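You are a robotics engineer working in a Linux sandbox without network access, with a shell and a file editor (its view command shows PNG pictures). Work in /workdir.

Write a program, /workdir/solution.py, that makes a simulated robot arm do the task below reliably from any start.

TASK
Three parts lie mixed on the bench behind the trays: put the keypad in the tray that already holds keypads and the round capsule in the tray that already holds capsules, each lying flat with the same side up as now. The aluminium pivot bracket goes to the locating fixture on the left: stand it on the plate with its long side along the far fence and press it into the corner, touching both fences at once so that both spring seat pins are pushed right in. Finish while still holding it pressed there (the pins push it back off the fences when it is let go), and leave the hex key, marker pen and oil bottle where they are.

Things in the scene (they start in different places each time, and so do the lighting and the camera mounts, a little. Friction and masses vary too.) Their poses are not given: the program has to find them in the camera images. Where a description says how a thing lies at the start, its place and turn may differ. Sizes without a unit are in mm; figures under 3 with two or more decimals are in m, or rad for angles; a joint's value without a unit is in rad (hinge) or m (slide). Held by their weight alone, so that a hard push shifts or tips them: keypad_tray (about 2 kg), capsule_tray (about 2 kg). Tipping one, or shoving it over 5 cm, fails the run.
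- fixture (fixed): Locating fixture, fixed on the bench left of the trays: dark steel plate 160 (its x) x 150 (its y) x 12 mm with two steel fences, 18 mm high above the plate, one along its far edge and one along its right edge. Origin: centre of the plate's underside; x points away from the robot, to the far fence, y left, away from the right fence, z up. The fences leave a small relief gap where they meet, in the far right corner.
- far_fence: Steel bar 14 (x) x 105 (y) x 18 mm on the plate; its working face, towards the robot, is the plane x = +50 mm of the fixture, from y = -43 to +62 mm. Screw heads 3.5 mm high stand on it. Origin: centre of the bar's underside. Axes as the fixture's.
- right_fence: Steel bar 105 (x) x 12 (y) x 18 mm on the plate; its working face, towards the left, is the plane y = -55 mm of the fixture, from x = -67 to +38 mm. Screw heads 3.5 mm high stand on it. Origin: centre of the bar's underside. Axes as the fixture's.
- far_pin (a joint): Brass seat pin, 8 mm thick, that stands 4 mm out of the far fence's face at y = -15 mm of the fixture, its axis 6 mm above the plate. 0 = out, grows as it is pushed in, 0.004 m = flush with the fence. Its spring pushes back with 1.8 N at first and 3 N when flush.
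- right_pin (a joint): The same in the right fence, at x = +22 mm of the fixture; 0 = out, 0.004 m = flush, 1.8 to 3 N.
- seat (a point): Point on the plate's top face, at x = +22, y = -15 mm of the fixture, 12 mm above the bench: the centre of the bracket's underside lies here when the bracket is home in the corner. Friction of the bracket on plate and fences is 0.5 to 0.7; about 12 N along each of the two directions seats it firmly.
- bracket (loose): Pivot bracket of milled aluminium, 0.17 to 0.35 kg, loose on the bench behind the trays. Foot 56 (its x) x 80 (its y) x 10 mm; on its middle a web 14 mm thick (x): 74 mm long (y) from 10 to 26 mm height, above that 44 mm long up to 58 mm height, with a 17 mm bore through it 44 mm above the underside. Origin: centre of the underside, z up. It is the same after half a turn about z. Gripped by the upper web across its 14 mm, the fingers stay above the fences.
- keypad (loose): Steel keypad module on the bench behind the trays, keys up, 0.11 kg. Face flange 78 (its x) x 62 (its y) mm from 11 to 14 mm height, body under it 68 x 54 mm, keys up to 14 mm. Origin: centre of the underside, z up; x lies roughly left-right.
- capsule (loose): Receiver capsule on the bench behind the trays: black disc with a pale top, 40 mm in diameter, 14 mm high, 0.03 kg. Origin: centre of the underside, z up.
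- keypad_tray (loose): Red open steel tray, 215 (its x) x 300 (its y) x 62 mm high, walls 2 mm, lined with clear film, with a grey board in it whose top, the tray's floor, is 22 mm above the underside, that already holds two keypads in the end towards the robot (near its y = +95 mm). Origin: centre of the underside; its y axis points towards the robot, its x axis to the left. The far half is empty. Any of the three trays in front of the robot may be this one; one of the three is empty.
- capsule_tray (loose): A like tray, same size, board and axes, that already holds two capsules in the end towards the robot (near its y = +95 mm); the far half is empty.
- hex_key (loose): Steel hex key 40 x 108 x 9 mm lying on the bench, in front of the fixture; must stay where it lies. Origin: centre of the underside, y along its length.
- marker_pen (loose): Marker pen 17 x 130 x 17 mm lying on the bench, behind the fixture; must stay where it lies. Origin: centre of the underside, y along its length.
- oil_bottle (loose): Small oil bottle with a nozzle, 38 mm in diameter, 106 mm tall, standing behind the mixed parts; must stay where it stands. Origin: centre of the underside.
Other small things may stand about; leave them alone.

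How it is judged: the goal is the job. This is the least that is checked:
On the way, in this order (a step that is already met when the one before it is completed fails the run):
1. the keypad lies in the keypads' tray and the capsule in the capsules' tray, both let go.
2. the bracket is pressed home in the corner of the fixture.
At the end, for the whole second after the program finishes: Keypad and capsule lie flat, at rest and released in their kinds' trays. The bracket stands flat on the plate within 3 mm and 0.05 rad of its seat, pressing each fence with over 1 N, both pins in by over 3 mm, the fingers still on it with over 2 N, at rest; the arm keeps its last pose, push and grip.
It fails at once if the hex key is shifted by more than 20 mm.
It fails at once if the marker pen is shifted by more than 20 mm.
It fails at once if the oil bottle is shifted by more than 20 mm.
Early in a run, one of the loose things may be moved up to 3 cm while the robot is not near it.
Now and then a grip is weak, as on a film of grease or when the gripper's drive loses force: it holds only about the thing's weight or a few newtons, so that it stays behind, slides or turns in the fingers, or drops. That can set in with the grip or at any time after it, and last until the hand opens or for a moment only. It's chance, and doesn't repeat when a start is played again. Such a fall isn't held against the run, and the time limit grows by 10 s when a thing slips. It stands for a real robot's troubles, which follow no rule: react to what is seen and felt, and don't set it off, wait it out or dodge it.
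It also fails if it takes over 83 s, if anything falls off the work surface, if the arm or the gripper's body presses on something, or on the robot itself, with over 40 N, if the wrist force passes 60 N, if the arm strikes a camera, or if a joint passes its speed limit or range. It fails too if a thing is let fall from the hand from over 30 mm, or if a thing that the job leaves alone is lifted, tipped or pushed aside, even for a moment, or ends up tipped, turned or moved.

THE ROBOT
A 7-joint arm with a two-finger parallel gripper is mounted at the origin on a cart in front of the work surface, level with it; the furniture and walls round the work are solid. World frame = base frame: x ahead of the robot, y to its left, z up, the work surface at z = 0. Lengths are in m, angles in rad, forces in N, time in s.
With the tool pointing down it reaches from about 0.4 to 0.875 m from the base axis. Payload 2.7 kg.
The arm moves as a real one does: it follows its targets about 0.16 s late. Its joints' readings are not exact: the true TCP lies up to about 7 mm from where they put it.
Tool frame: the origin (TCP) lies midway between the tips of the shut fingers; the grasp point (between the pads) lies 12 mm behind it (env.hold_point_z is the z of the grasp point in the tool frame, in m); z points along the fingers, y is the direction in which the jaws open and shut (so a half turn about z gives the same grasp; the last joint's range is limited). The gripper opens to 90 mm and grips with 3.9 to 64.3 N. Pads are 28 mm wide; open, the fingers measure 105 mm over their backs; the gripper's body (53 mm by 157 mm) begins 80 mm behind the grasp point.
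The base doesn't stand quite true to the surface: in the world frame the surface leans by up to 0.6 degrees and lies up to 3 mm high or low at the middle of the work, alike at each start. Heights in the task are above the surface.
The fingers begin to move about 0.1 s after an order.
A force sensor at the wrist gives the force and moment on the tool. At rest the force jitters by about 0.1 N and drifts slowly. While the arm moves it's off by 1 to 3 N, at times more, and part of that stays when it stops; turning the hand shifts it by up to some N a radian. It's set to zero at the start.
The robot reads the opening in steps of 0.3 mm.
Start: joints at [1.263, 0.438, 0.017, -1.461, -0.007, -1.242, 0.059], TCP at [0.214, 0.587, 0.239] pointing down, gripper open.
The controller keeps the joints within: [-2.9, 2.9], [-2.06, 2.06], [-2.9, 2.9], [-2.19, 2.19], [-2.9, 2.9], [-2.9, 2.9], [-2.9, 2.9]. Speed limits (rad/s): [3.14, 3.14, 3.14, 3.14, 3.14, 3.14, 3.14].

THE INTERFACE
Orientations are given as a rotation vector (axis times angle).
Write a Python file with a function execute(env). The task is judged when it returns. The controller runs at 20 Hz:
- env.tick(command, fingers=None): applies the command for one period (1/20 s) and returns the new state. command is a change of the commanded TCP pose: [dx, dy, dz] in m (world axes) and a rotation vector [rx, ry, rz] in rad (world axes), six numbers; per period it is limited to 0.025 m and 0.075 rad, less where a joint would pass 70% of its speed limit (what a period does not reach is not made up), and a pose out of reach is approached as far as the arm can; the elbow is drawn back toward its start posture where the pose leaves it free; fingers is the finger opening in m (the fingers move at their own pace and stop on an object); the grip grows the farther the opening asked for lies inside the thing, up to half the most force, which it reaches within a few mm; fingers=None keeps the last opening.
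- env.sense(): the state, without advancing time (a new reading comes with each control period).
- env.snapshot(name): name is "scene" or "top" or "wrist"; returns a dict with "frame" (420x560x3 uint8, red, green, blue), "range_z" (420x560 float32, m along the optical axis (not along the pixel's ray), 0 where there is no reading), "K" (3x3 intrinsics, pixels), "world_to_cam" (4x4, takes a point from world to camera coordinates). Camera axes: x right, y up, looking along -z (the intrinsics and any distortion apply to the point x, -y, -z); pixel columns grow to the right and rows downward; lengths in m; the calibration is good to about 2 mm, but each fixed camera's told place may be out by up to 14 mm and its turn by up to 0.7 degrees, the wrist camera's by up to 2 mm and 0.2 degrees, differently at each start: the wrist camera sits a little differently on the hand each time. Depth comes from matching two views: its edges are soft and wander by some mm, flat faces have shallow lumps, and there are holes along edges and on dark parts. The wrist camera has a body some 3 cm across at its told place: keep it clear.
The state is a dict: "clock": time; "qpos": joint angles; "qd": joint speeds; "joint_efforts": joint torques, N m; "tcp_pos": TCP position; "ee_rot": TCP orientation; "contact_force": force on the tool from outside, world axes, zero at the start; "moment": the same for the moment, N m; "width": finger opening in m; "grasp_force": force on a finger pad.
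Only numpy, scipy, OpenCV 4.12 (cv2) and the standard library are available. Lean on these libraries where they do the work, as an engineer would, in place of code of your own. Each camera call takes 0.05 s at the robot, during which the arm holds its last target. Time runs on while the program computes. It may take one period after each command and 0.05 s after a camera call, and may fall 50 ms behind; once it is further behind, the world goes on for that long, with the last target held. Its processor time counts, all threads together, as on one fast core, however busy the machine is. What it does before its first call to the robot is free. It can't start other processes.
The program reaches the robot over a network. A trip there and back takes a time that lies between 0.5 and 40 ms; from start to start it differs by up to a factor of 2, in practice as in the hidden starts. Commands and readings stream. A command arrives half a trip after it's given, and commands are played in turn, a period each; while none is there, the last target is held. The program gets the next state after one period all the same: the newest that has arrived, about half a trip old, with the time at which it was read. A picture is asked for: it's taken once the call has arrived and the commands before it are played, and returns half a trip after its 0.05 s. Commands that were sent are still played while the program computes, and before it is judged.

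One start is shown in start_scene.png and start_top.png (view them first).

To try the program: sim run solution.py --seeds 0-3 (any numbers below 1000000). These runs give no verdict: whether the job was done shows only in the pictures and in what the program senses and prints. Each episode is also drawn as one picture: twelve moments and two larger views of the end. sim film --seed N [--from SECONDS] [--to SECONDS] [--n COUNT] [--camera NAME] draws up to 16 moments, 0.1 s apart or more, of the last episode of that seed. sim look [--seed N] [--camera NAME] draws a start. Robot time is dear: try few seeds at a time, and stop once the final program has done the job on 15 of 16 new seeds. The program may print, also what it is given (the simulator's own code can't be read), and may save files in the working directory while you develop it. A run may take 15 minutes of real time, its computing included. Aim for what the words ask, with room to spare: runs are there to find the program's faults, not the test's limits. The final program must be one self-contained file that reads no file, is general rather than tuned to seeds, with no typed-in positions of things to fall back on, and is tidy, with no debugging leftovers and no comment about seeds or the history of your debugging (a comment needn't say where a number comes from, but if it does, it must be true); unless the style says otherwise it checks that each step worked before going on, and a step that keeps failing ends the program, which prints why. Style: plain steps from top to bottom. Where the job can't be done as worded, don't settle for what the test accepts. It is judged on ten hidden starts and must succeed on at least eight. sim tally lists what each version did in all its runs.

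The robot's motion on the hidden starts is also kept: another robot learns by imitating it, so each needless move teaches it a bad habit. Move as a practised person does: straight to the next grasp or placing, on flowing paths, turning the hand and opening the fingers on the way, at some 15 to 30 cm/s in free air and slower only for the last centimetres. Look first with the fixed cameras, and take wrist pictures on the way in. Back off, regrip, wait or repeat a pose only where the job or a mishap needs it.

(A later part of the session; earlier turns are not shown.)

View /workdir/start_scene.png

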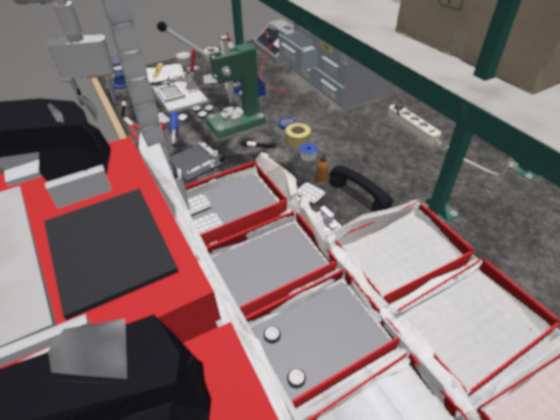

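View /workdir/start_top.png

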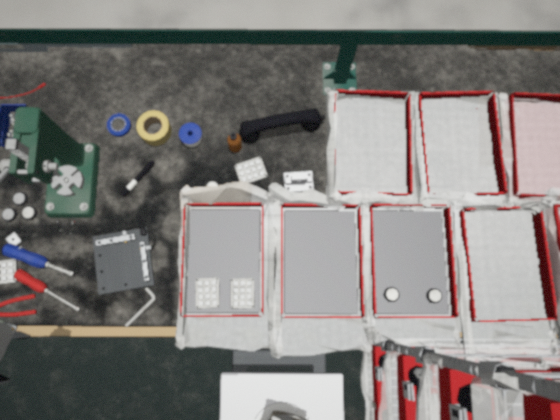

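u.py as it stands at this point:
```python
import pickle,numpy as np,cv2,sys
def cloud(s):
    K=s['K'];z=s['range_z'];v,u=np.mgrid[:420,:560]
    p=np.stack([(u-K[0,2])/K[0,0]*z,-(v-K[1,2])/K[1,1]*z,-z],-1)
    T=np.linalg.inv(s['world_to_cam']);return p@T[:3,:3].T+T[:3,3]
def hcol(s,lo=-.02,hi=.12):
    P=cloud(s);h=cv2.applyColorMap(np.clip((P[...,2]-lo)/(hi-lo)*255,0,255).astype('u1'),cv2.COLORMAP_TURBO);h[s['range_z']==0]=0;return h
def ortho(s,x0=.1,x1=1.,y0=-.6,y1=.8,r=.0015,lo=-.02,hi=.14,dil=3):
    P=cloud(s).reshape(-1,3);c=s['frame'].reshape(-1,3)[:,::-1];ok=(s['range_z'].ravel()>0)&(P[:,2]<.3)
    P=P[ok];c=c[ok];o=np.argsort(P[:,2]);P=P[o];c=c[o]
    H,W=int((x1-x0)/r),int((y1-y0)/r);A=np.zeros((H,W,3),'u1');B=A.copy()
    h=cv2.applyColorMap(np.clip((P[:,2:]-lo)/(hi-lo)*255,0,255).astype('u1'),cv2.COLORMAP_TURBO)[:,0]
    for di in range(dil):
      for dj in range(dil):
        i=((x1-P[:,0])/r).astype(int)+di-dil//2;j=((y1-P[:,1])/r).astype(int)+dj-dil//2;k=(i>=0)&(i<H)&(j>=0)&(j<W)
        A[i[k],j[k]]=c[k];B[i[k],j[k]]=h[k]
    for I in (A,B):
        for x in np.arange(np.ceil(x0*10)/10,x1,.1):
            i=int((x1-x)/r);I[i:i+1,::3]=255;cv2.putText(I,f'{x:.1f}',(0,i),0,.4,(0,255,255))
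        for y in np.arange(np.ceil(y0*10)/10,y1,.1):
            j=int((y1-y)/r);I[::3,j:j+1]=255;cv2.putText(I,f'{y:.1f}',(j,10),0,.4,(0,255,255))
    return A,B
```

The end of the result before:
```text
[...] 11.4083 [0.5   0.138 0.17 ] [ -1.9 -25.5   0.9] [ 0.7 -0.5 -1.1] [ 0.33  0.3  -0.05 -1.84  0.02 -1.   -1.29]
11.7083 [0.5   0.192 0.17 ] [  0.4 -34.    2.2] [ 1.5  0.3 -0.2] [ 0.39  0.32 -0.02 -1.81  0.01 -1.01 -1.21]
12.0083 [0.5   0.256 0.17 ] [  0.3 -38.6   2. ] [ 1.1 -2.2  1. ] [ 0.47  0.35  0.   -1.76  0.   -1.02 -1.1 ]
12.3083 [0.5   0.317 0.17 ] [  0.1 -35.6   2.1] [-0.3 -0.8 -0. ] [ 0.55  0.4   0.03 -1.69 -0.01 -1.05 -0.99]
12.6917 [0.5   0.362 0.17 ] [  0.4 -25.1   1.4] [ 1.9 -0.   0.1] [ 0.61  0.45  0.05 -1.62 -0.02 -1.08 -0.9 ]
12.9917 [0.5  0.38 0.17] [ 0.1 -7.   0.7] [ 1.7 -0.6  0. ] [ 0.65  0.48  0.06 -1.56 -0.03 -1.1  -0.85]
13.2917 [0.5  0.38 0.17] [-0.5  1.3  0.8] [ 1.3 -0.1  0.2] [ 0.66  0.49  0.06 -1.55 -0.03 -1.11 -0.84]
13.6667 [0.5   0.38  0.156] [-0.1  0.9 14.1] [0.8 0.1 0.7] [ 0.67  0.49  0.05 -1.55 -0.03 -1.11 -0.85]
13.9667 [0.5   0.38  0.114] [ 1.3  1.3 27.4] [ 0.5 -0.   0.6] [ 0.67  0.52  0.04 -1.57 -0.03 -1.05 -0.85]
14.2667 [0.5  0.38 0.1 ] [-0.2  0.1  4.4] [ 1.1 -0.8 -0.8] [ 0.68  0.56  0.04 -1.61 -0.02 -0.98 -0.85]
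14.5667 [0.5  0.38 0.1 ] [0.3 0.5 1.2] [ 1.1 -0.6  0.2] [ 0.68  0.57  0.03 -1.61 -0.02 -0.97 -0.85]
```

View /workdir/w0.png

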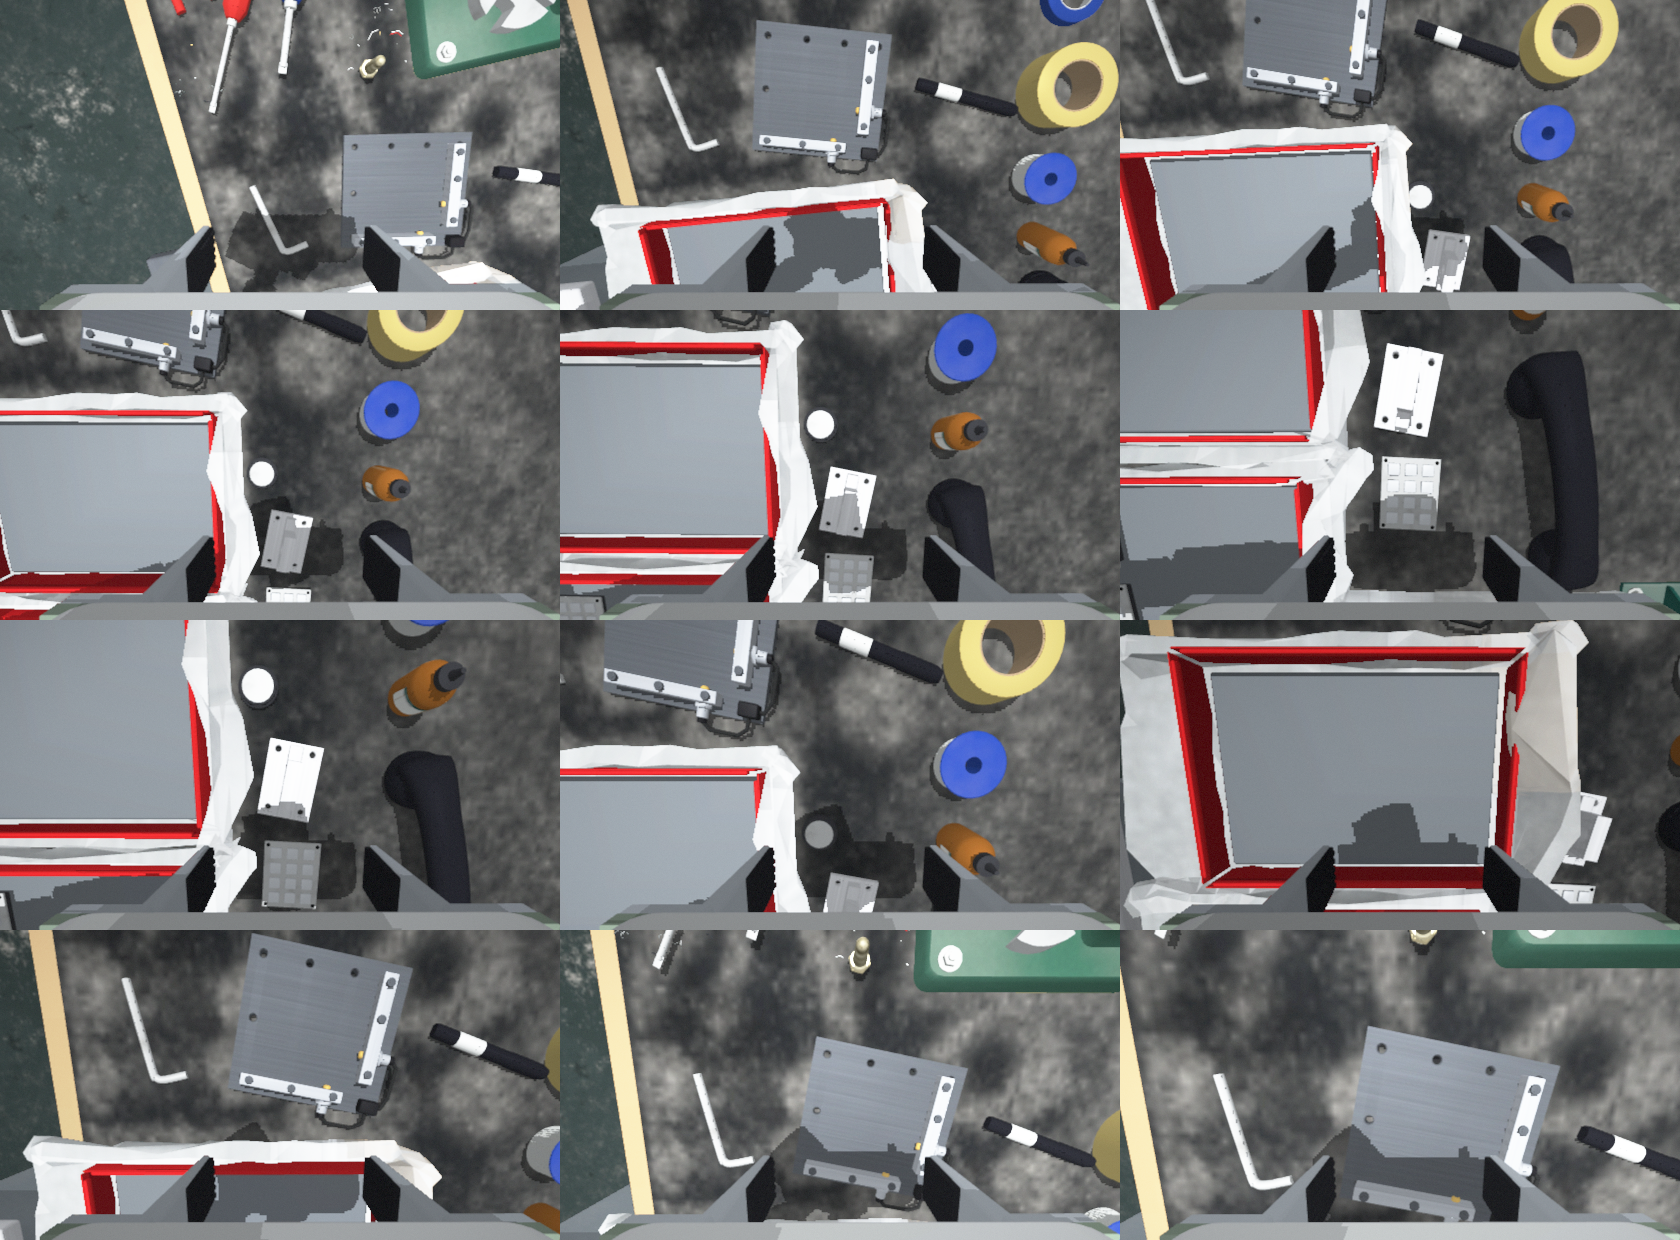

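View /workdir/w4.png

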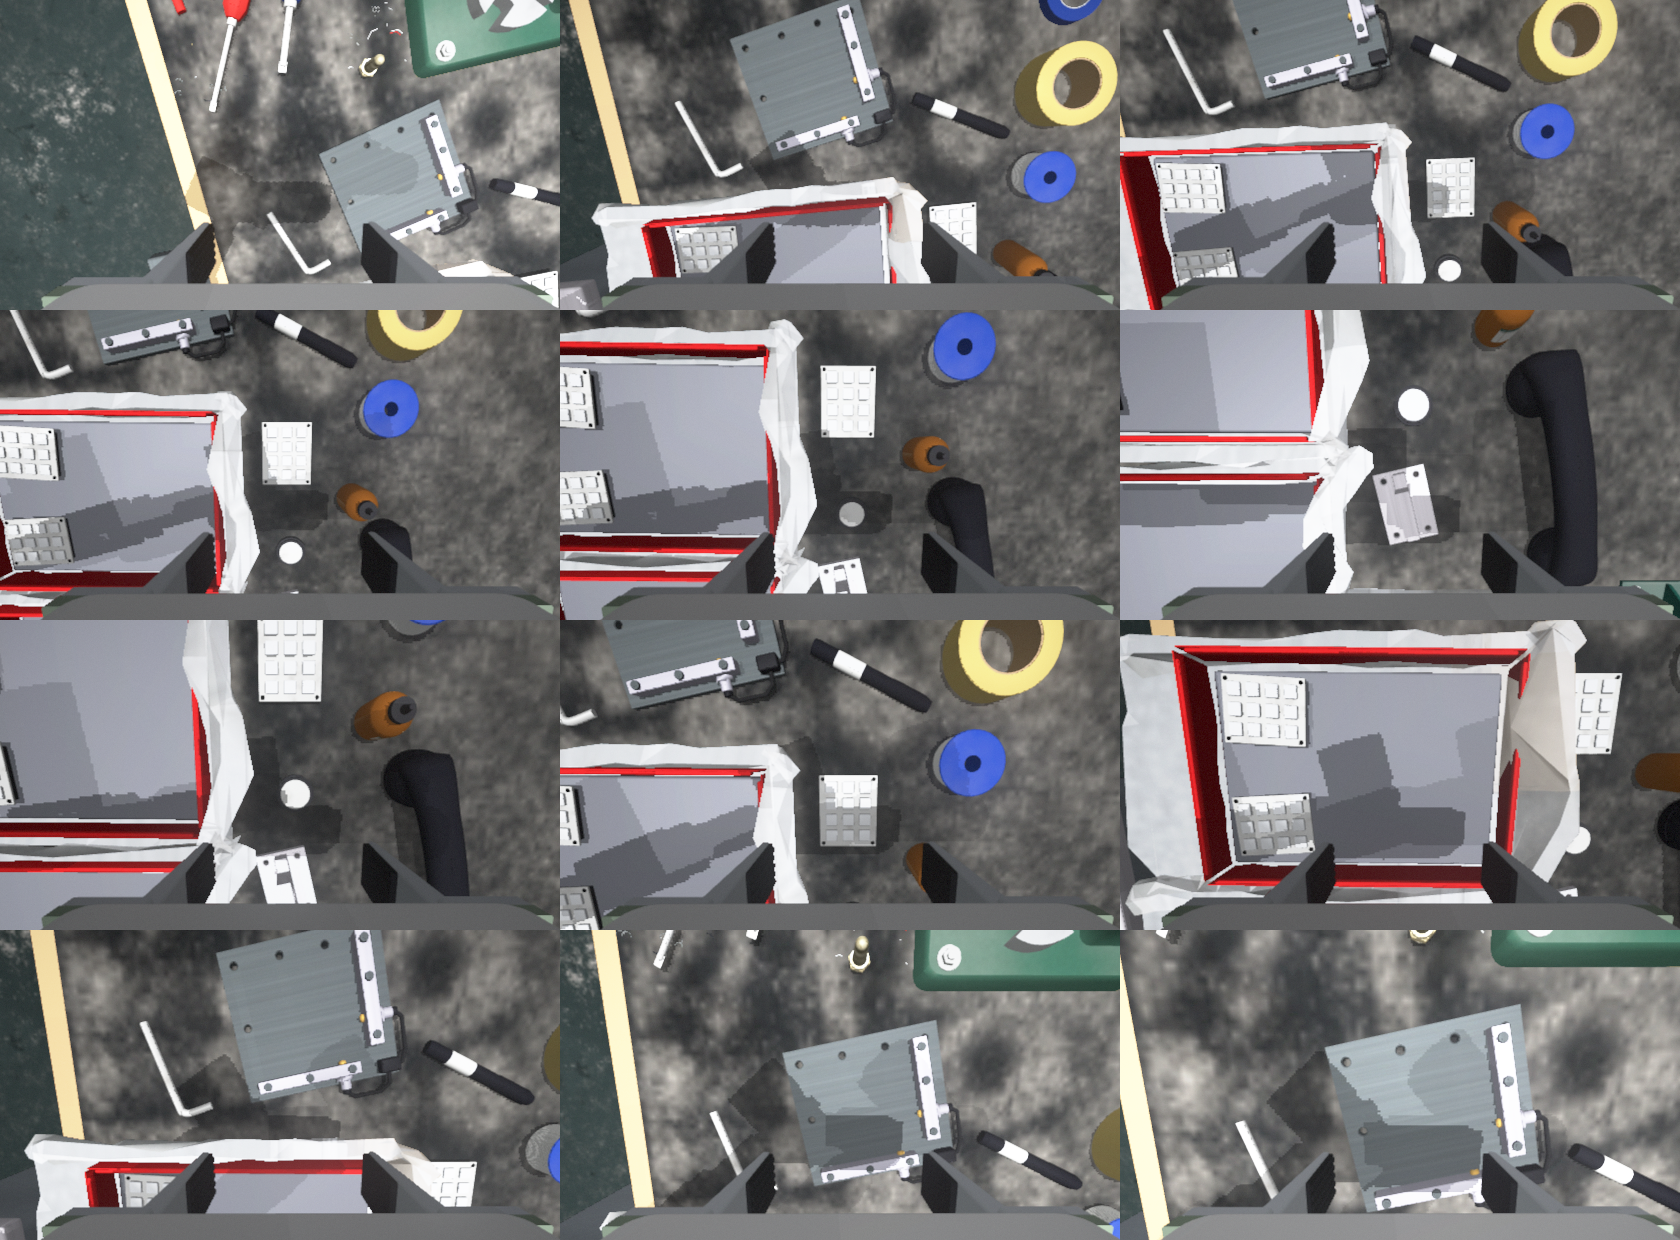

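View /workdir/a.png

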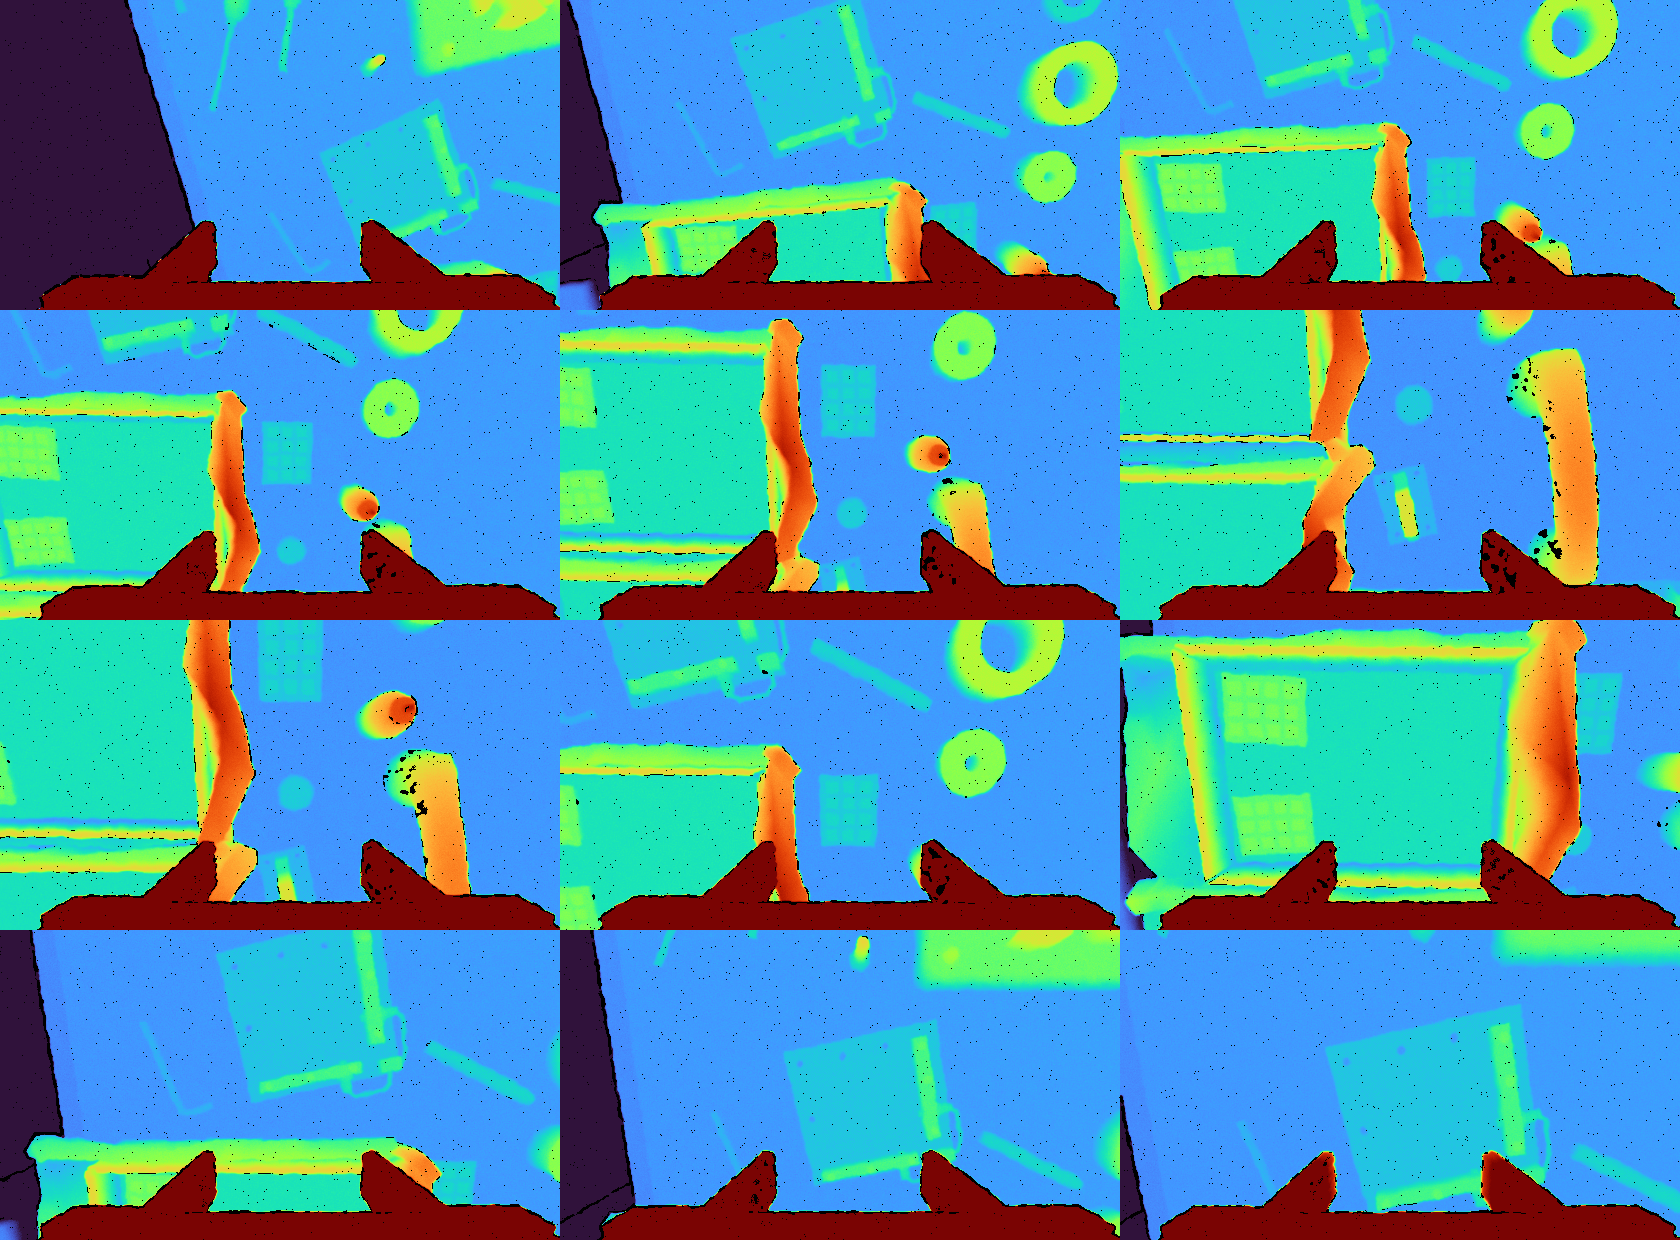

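```bash
cd /workdir; python3 -c "
from u import *
rows=[]
for k in (0,1,2,3):
  D=pickle.load(open(f'd2/g{k}.pkl','rb'))
  a=ortho(D['w'][4],.53,.85,-.15,.33,r=.001,lo=0,hi=.13,dil=2)[1];b=ortho(D['w'][5],.53,.85,-.15,.33,r=.001,lo=0,hi=.13,dil=2)[1]
  c=ortho(D['w'][10],.43,.63,.27,.53,r=.000625,lo=0,hi=.04,dil=3)[1]
  rows.append(np.hstack([a,b,c]))
  for w in D['w']:
    s=w['s'];from scipy.spatial.transform import Rotation as R
    T=np.linalg.inv(w['world_to_cam']);Rm=R.from_rotvec(s['ee_rot']).as_matrix()
    if k==0: print((Rm.T@(T[:3,3]-s['tcp_pos'])).round(4))
  P=cloud(D['w'][4]).reshape(-1,3);P2=cloud(D['w'][5]).reshape(-1,3);P=np.r_[P,P2];P=P[(P[:,2]<.15)&(P[:,0]>.55)&(P[:,0]<.66)]
  if k==0:
   for y in np.arange(-.12,.3,.03):
    q=P[abs(P[:,1]-y)<.015];h=q[q[:,2]>.06]
    if len(h):print(round(y,2),h[:,2].max().round(3),h[h[:,2].argmax(),0].round(3),'maxx',h[:,0].max().round(3))
cv2.imwrite('a.png',np.vstack(rows))
"
```

View /workdir/a.png

View /workdir/pics/film_13_0.png

```text
Traceback (most recent call last):
  File "<string>", line 8, in <module>
    rows.append(np.hstack([a,b,c]))
                ~~~~~~~~~^^^^^^^^^
ValueError: all the input array dimensions except for the concatenation axis must match exactly, but along dimension 0, the array at index 0 has size 319 and the array at index 2 has size 320
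```

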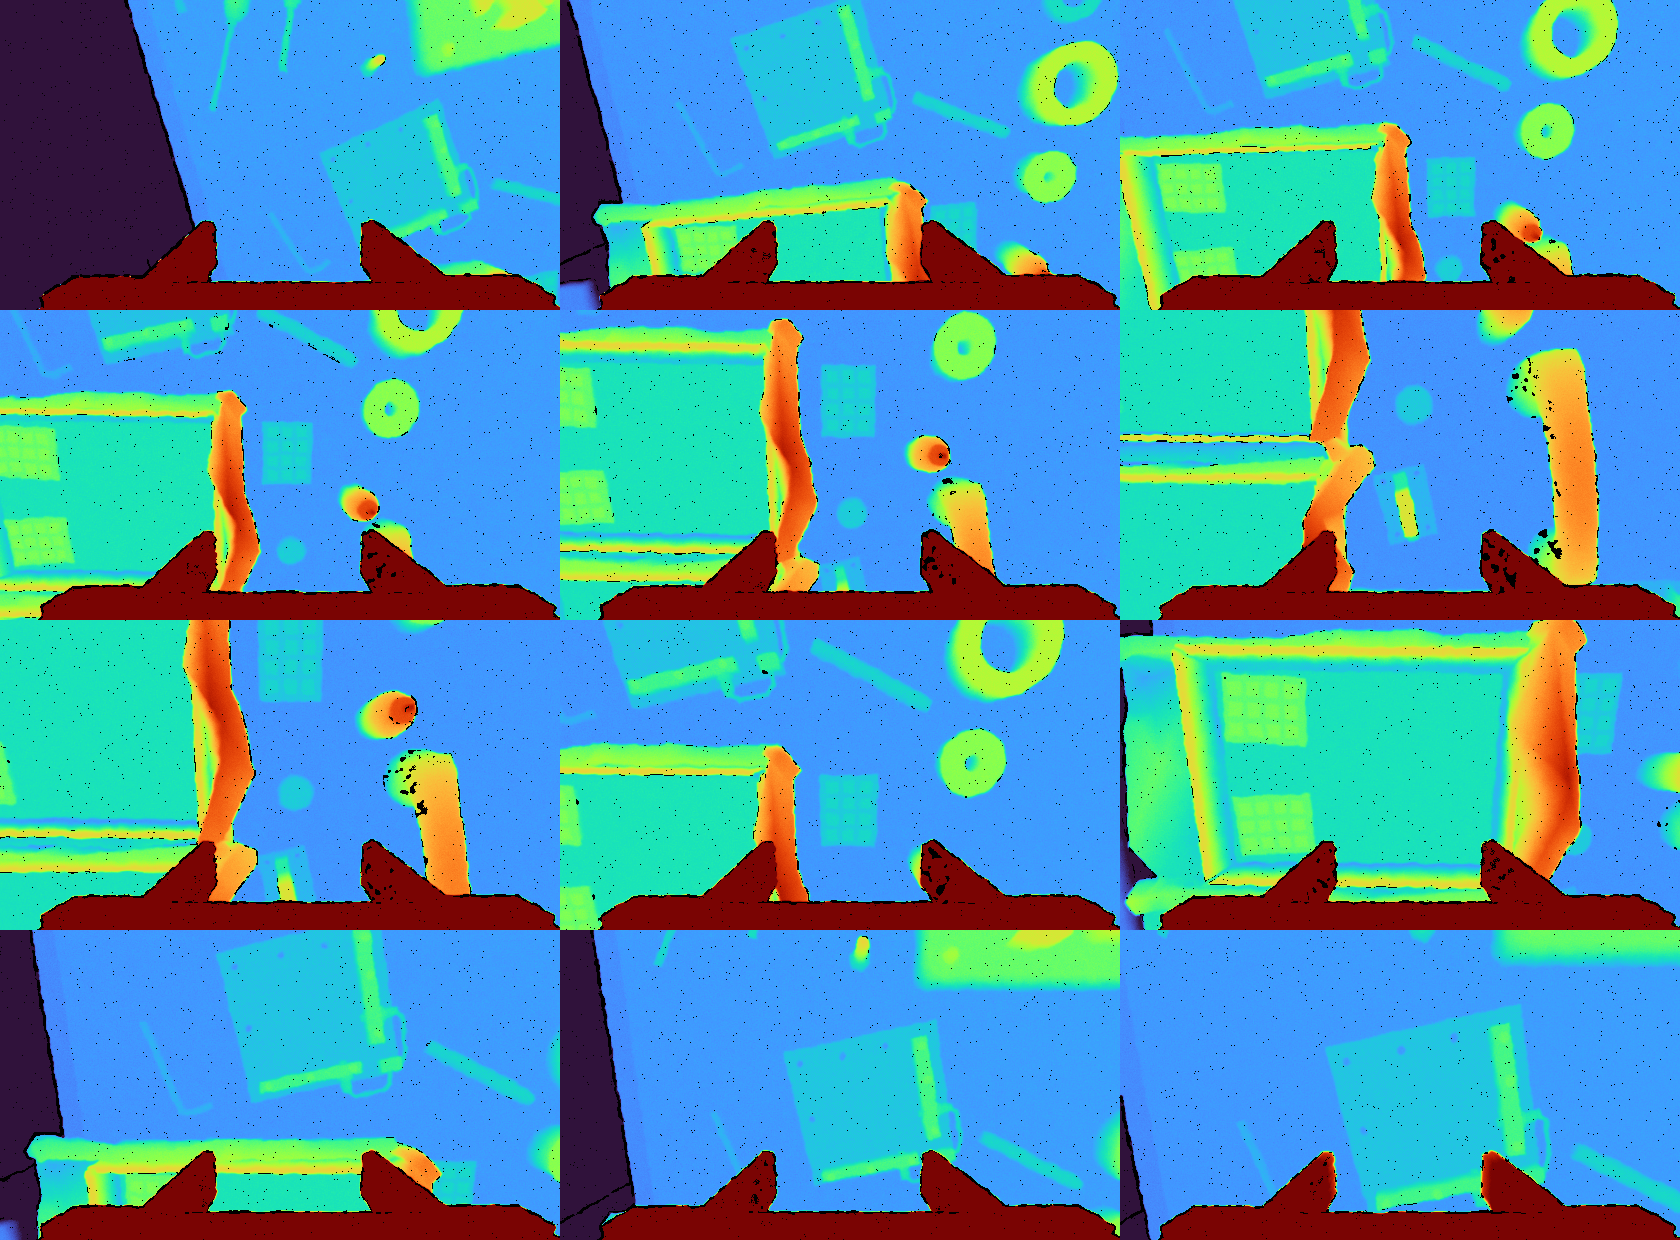

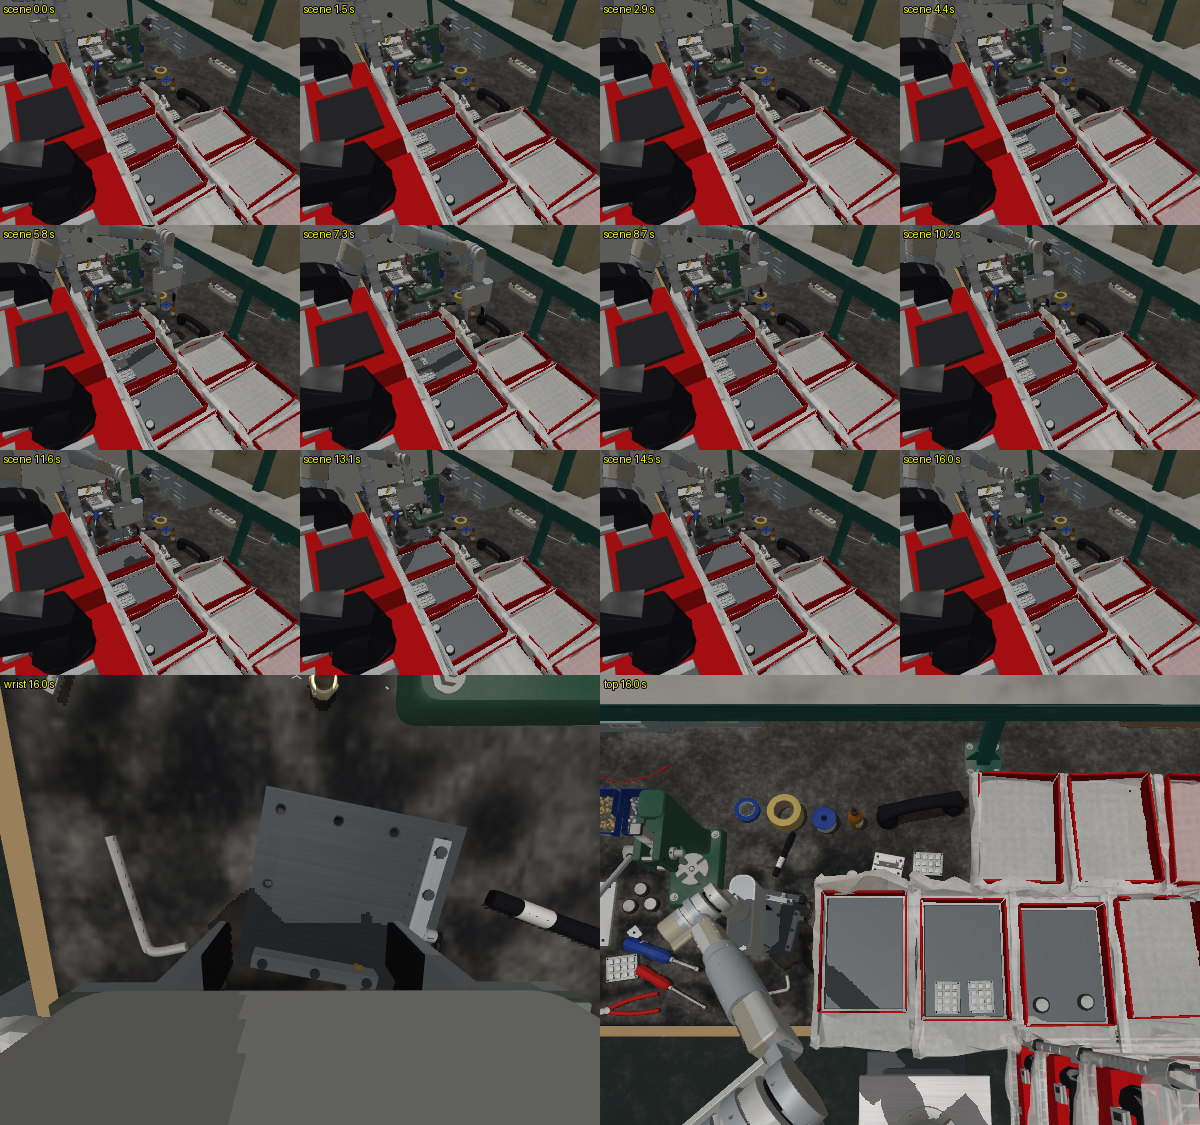

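```bash
cd /workdir; python3 -c "
from u import *
from scipy.spatial.transform import Rotation as R
rows=[]
for k in (0,1,2,3):
  D=pickle.load(open(f'd2/g{k}.pkl','rb'))
  a=ortho(D['w'][4],.53,.85,-.15,.33,r=.001,lo=0,hi=.13,dil=2)[1];b=ortho(D['w'][5],.53,.85,-.15,.33,r=.001,lo=0,hi=.13,dil=2)[1]
  c=ortho(D['w'][10],.43,.63,.27,.53,r=.000625,lo=0,hi=.04,dil=3)[1]
  rows.append(np.hstack([a[:318],b[:318],c[:318]]))
  for w in D['w']:
    s=w['s']
    T=np.linalg.inv(w['world_to_cam']);Rm=R.from_rotvec(s['ee_rot']).as_matrix()
    if k==0: print((Rm.T@(T[:3,3]-s['tcp_pos'])).round(4))
  P=cloud(D['w'][4]).reshape(-1,3);P2=cloud(D['w'][5]).reshape(-1,3);P=np.r_[P,P2];P=P[(P[:,2]<.15)&(P[:,0]>.55)&(P[:,0]<.66)]
  if k==0:
   for y in np.arange(-.12,.3,.03):
    q=P[abs(P[:,1]-y)<.015];h=q[q[:,2]>.06]
    if len(h):print(round(y,2),h[:,2].max().round(3),h[h[:,2].argmax(),0].round(3),'maxx',h[:,0].max().round(3))
cv2.imwrite('a.png',np.vstack(rows))
# gripper shape in tool frame
w=D['w'][3];s=w['s'];P=(cloud(w)[w['range_z']>0]-s['tcp_pos'])@R.from_rotvec(s['ee_rot']).as_matrix();P=P[P[:,2]<.01]
for z in np.arange(0.005,-.17,-.01):
  q=P[abs(P[:,2]-z)<.003]
  if len(q)>5:print(round(z,3),np.percentile(q[:,0],[1,99]).round(3),np.percentile(q[:,1],[1,99]).round(3), np.percentile(abs(q[:,1]),2).round(3))
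"
```

View /workdir/a.png

```text
[ 0.0732 -0.0153 -0.1799]
[ 0.0746 -0.0141 -0.1799]
[ 0.0714 -0.0107 -0.1802]
[ 0.0663 -0.0044 -0.1801]
[ 0.0778 -0.0043 -0.1838]
[ 0.0655 -0.0044 -0.1802]
[ 0.0545 -0.0036 -0.1801]
[ 0.0663 -0.0043 -0.18  ]
[ 0.0664 -0.0043 -0.18  ]
[ 0.0545 -0.0043 -0.1801]
[ 0.0658 -0.0041 -0.18  ]
[ 0.0663 -0.0043 -0.18  ]
-0.12 0.086 0.612 maxx 0.655
-0.09 0.144 0.623 maxx 0.644
-0.06 0.148 0.563 maxx 0.636
-0.03 0.149 0.63 maxx 0.632
0.0 0.125 0.611 maxx 0.651
0.03 0.134 0.61 maxx 0.651
0.06 0.145 0.62 maxx 0.64
0.09 0.148 0.622 maxx 0.651
0.12 0.108 0.631 maxx 0.649
0.15 0.112 0.624 maxx 0.644
0.18 0.108 0.622 maxx 0.635
0.21 0.099 0.623 maxx 0.635
0.24 0.092 0.619 maxx 0.639
0.27 0.089 0.625 maxx 0.637
0.005 [-0.039  0.012] [-0.136  0.118] 0.046
-0.005 [-0.022  0.013] [-0.107  0.07 ] 0.044
-0.015 [-0.018  0.014] [-0.052  0.061] 0.043
-0.025 [-0.017  0.014] [-0.052  0.069] 0.044
-0.035 [-0.012  0.014] [-0.054  0.058] 0.043
-0.045 [-0.007  0.014] [-0.067  0.098] 0.043
-0.055 [-0.005  0.014] [-0.057  0.109] 0.042
-0.065 [0.003 0.014] [-0.08   0.091] 0.035
-0.075 [0.004 0.014] [-0.088  0.091] 0.034
-0.085 [0.009 0.019] [-0.081  0.087] 0.019
-0.095 [0.012 0.022] [-0.077  0.078] 0.005
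-0.105 [0.021 0.025] [-0.063  0.063] 0.001
-0.115 [0.023 0.025] [-0.061  0.059] 0.001
-0.125 [0.023 0.025] [-0.059  0.051] 0.001
-0.135 [0.022 0.026] [-0.052  0.042] 0.001
```

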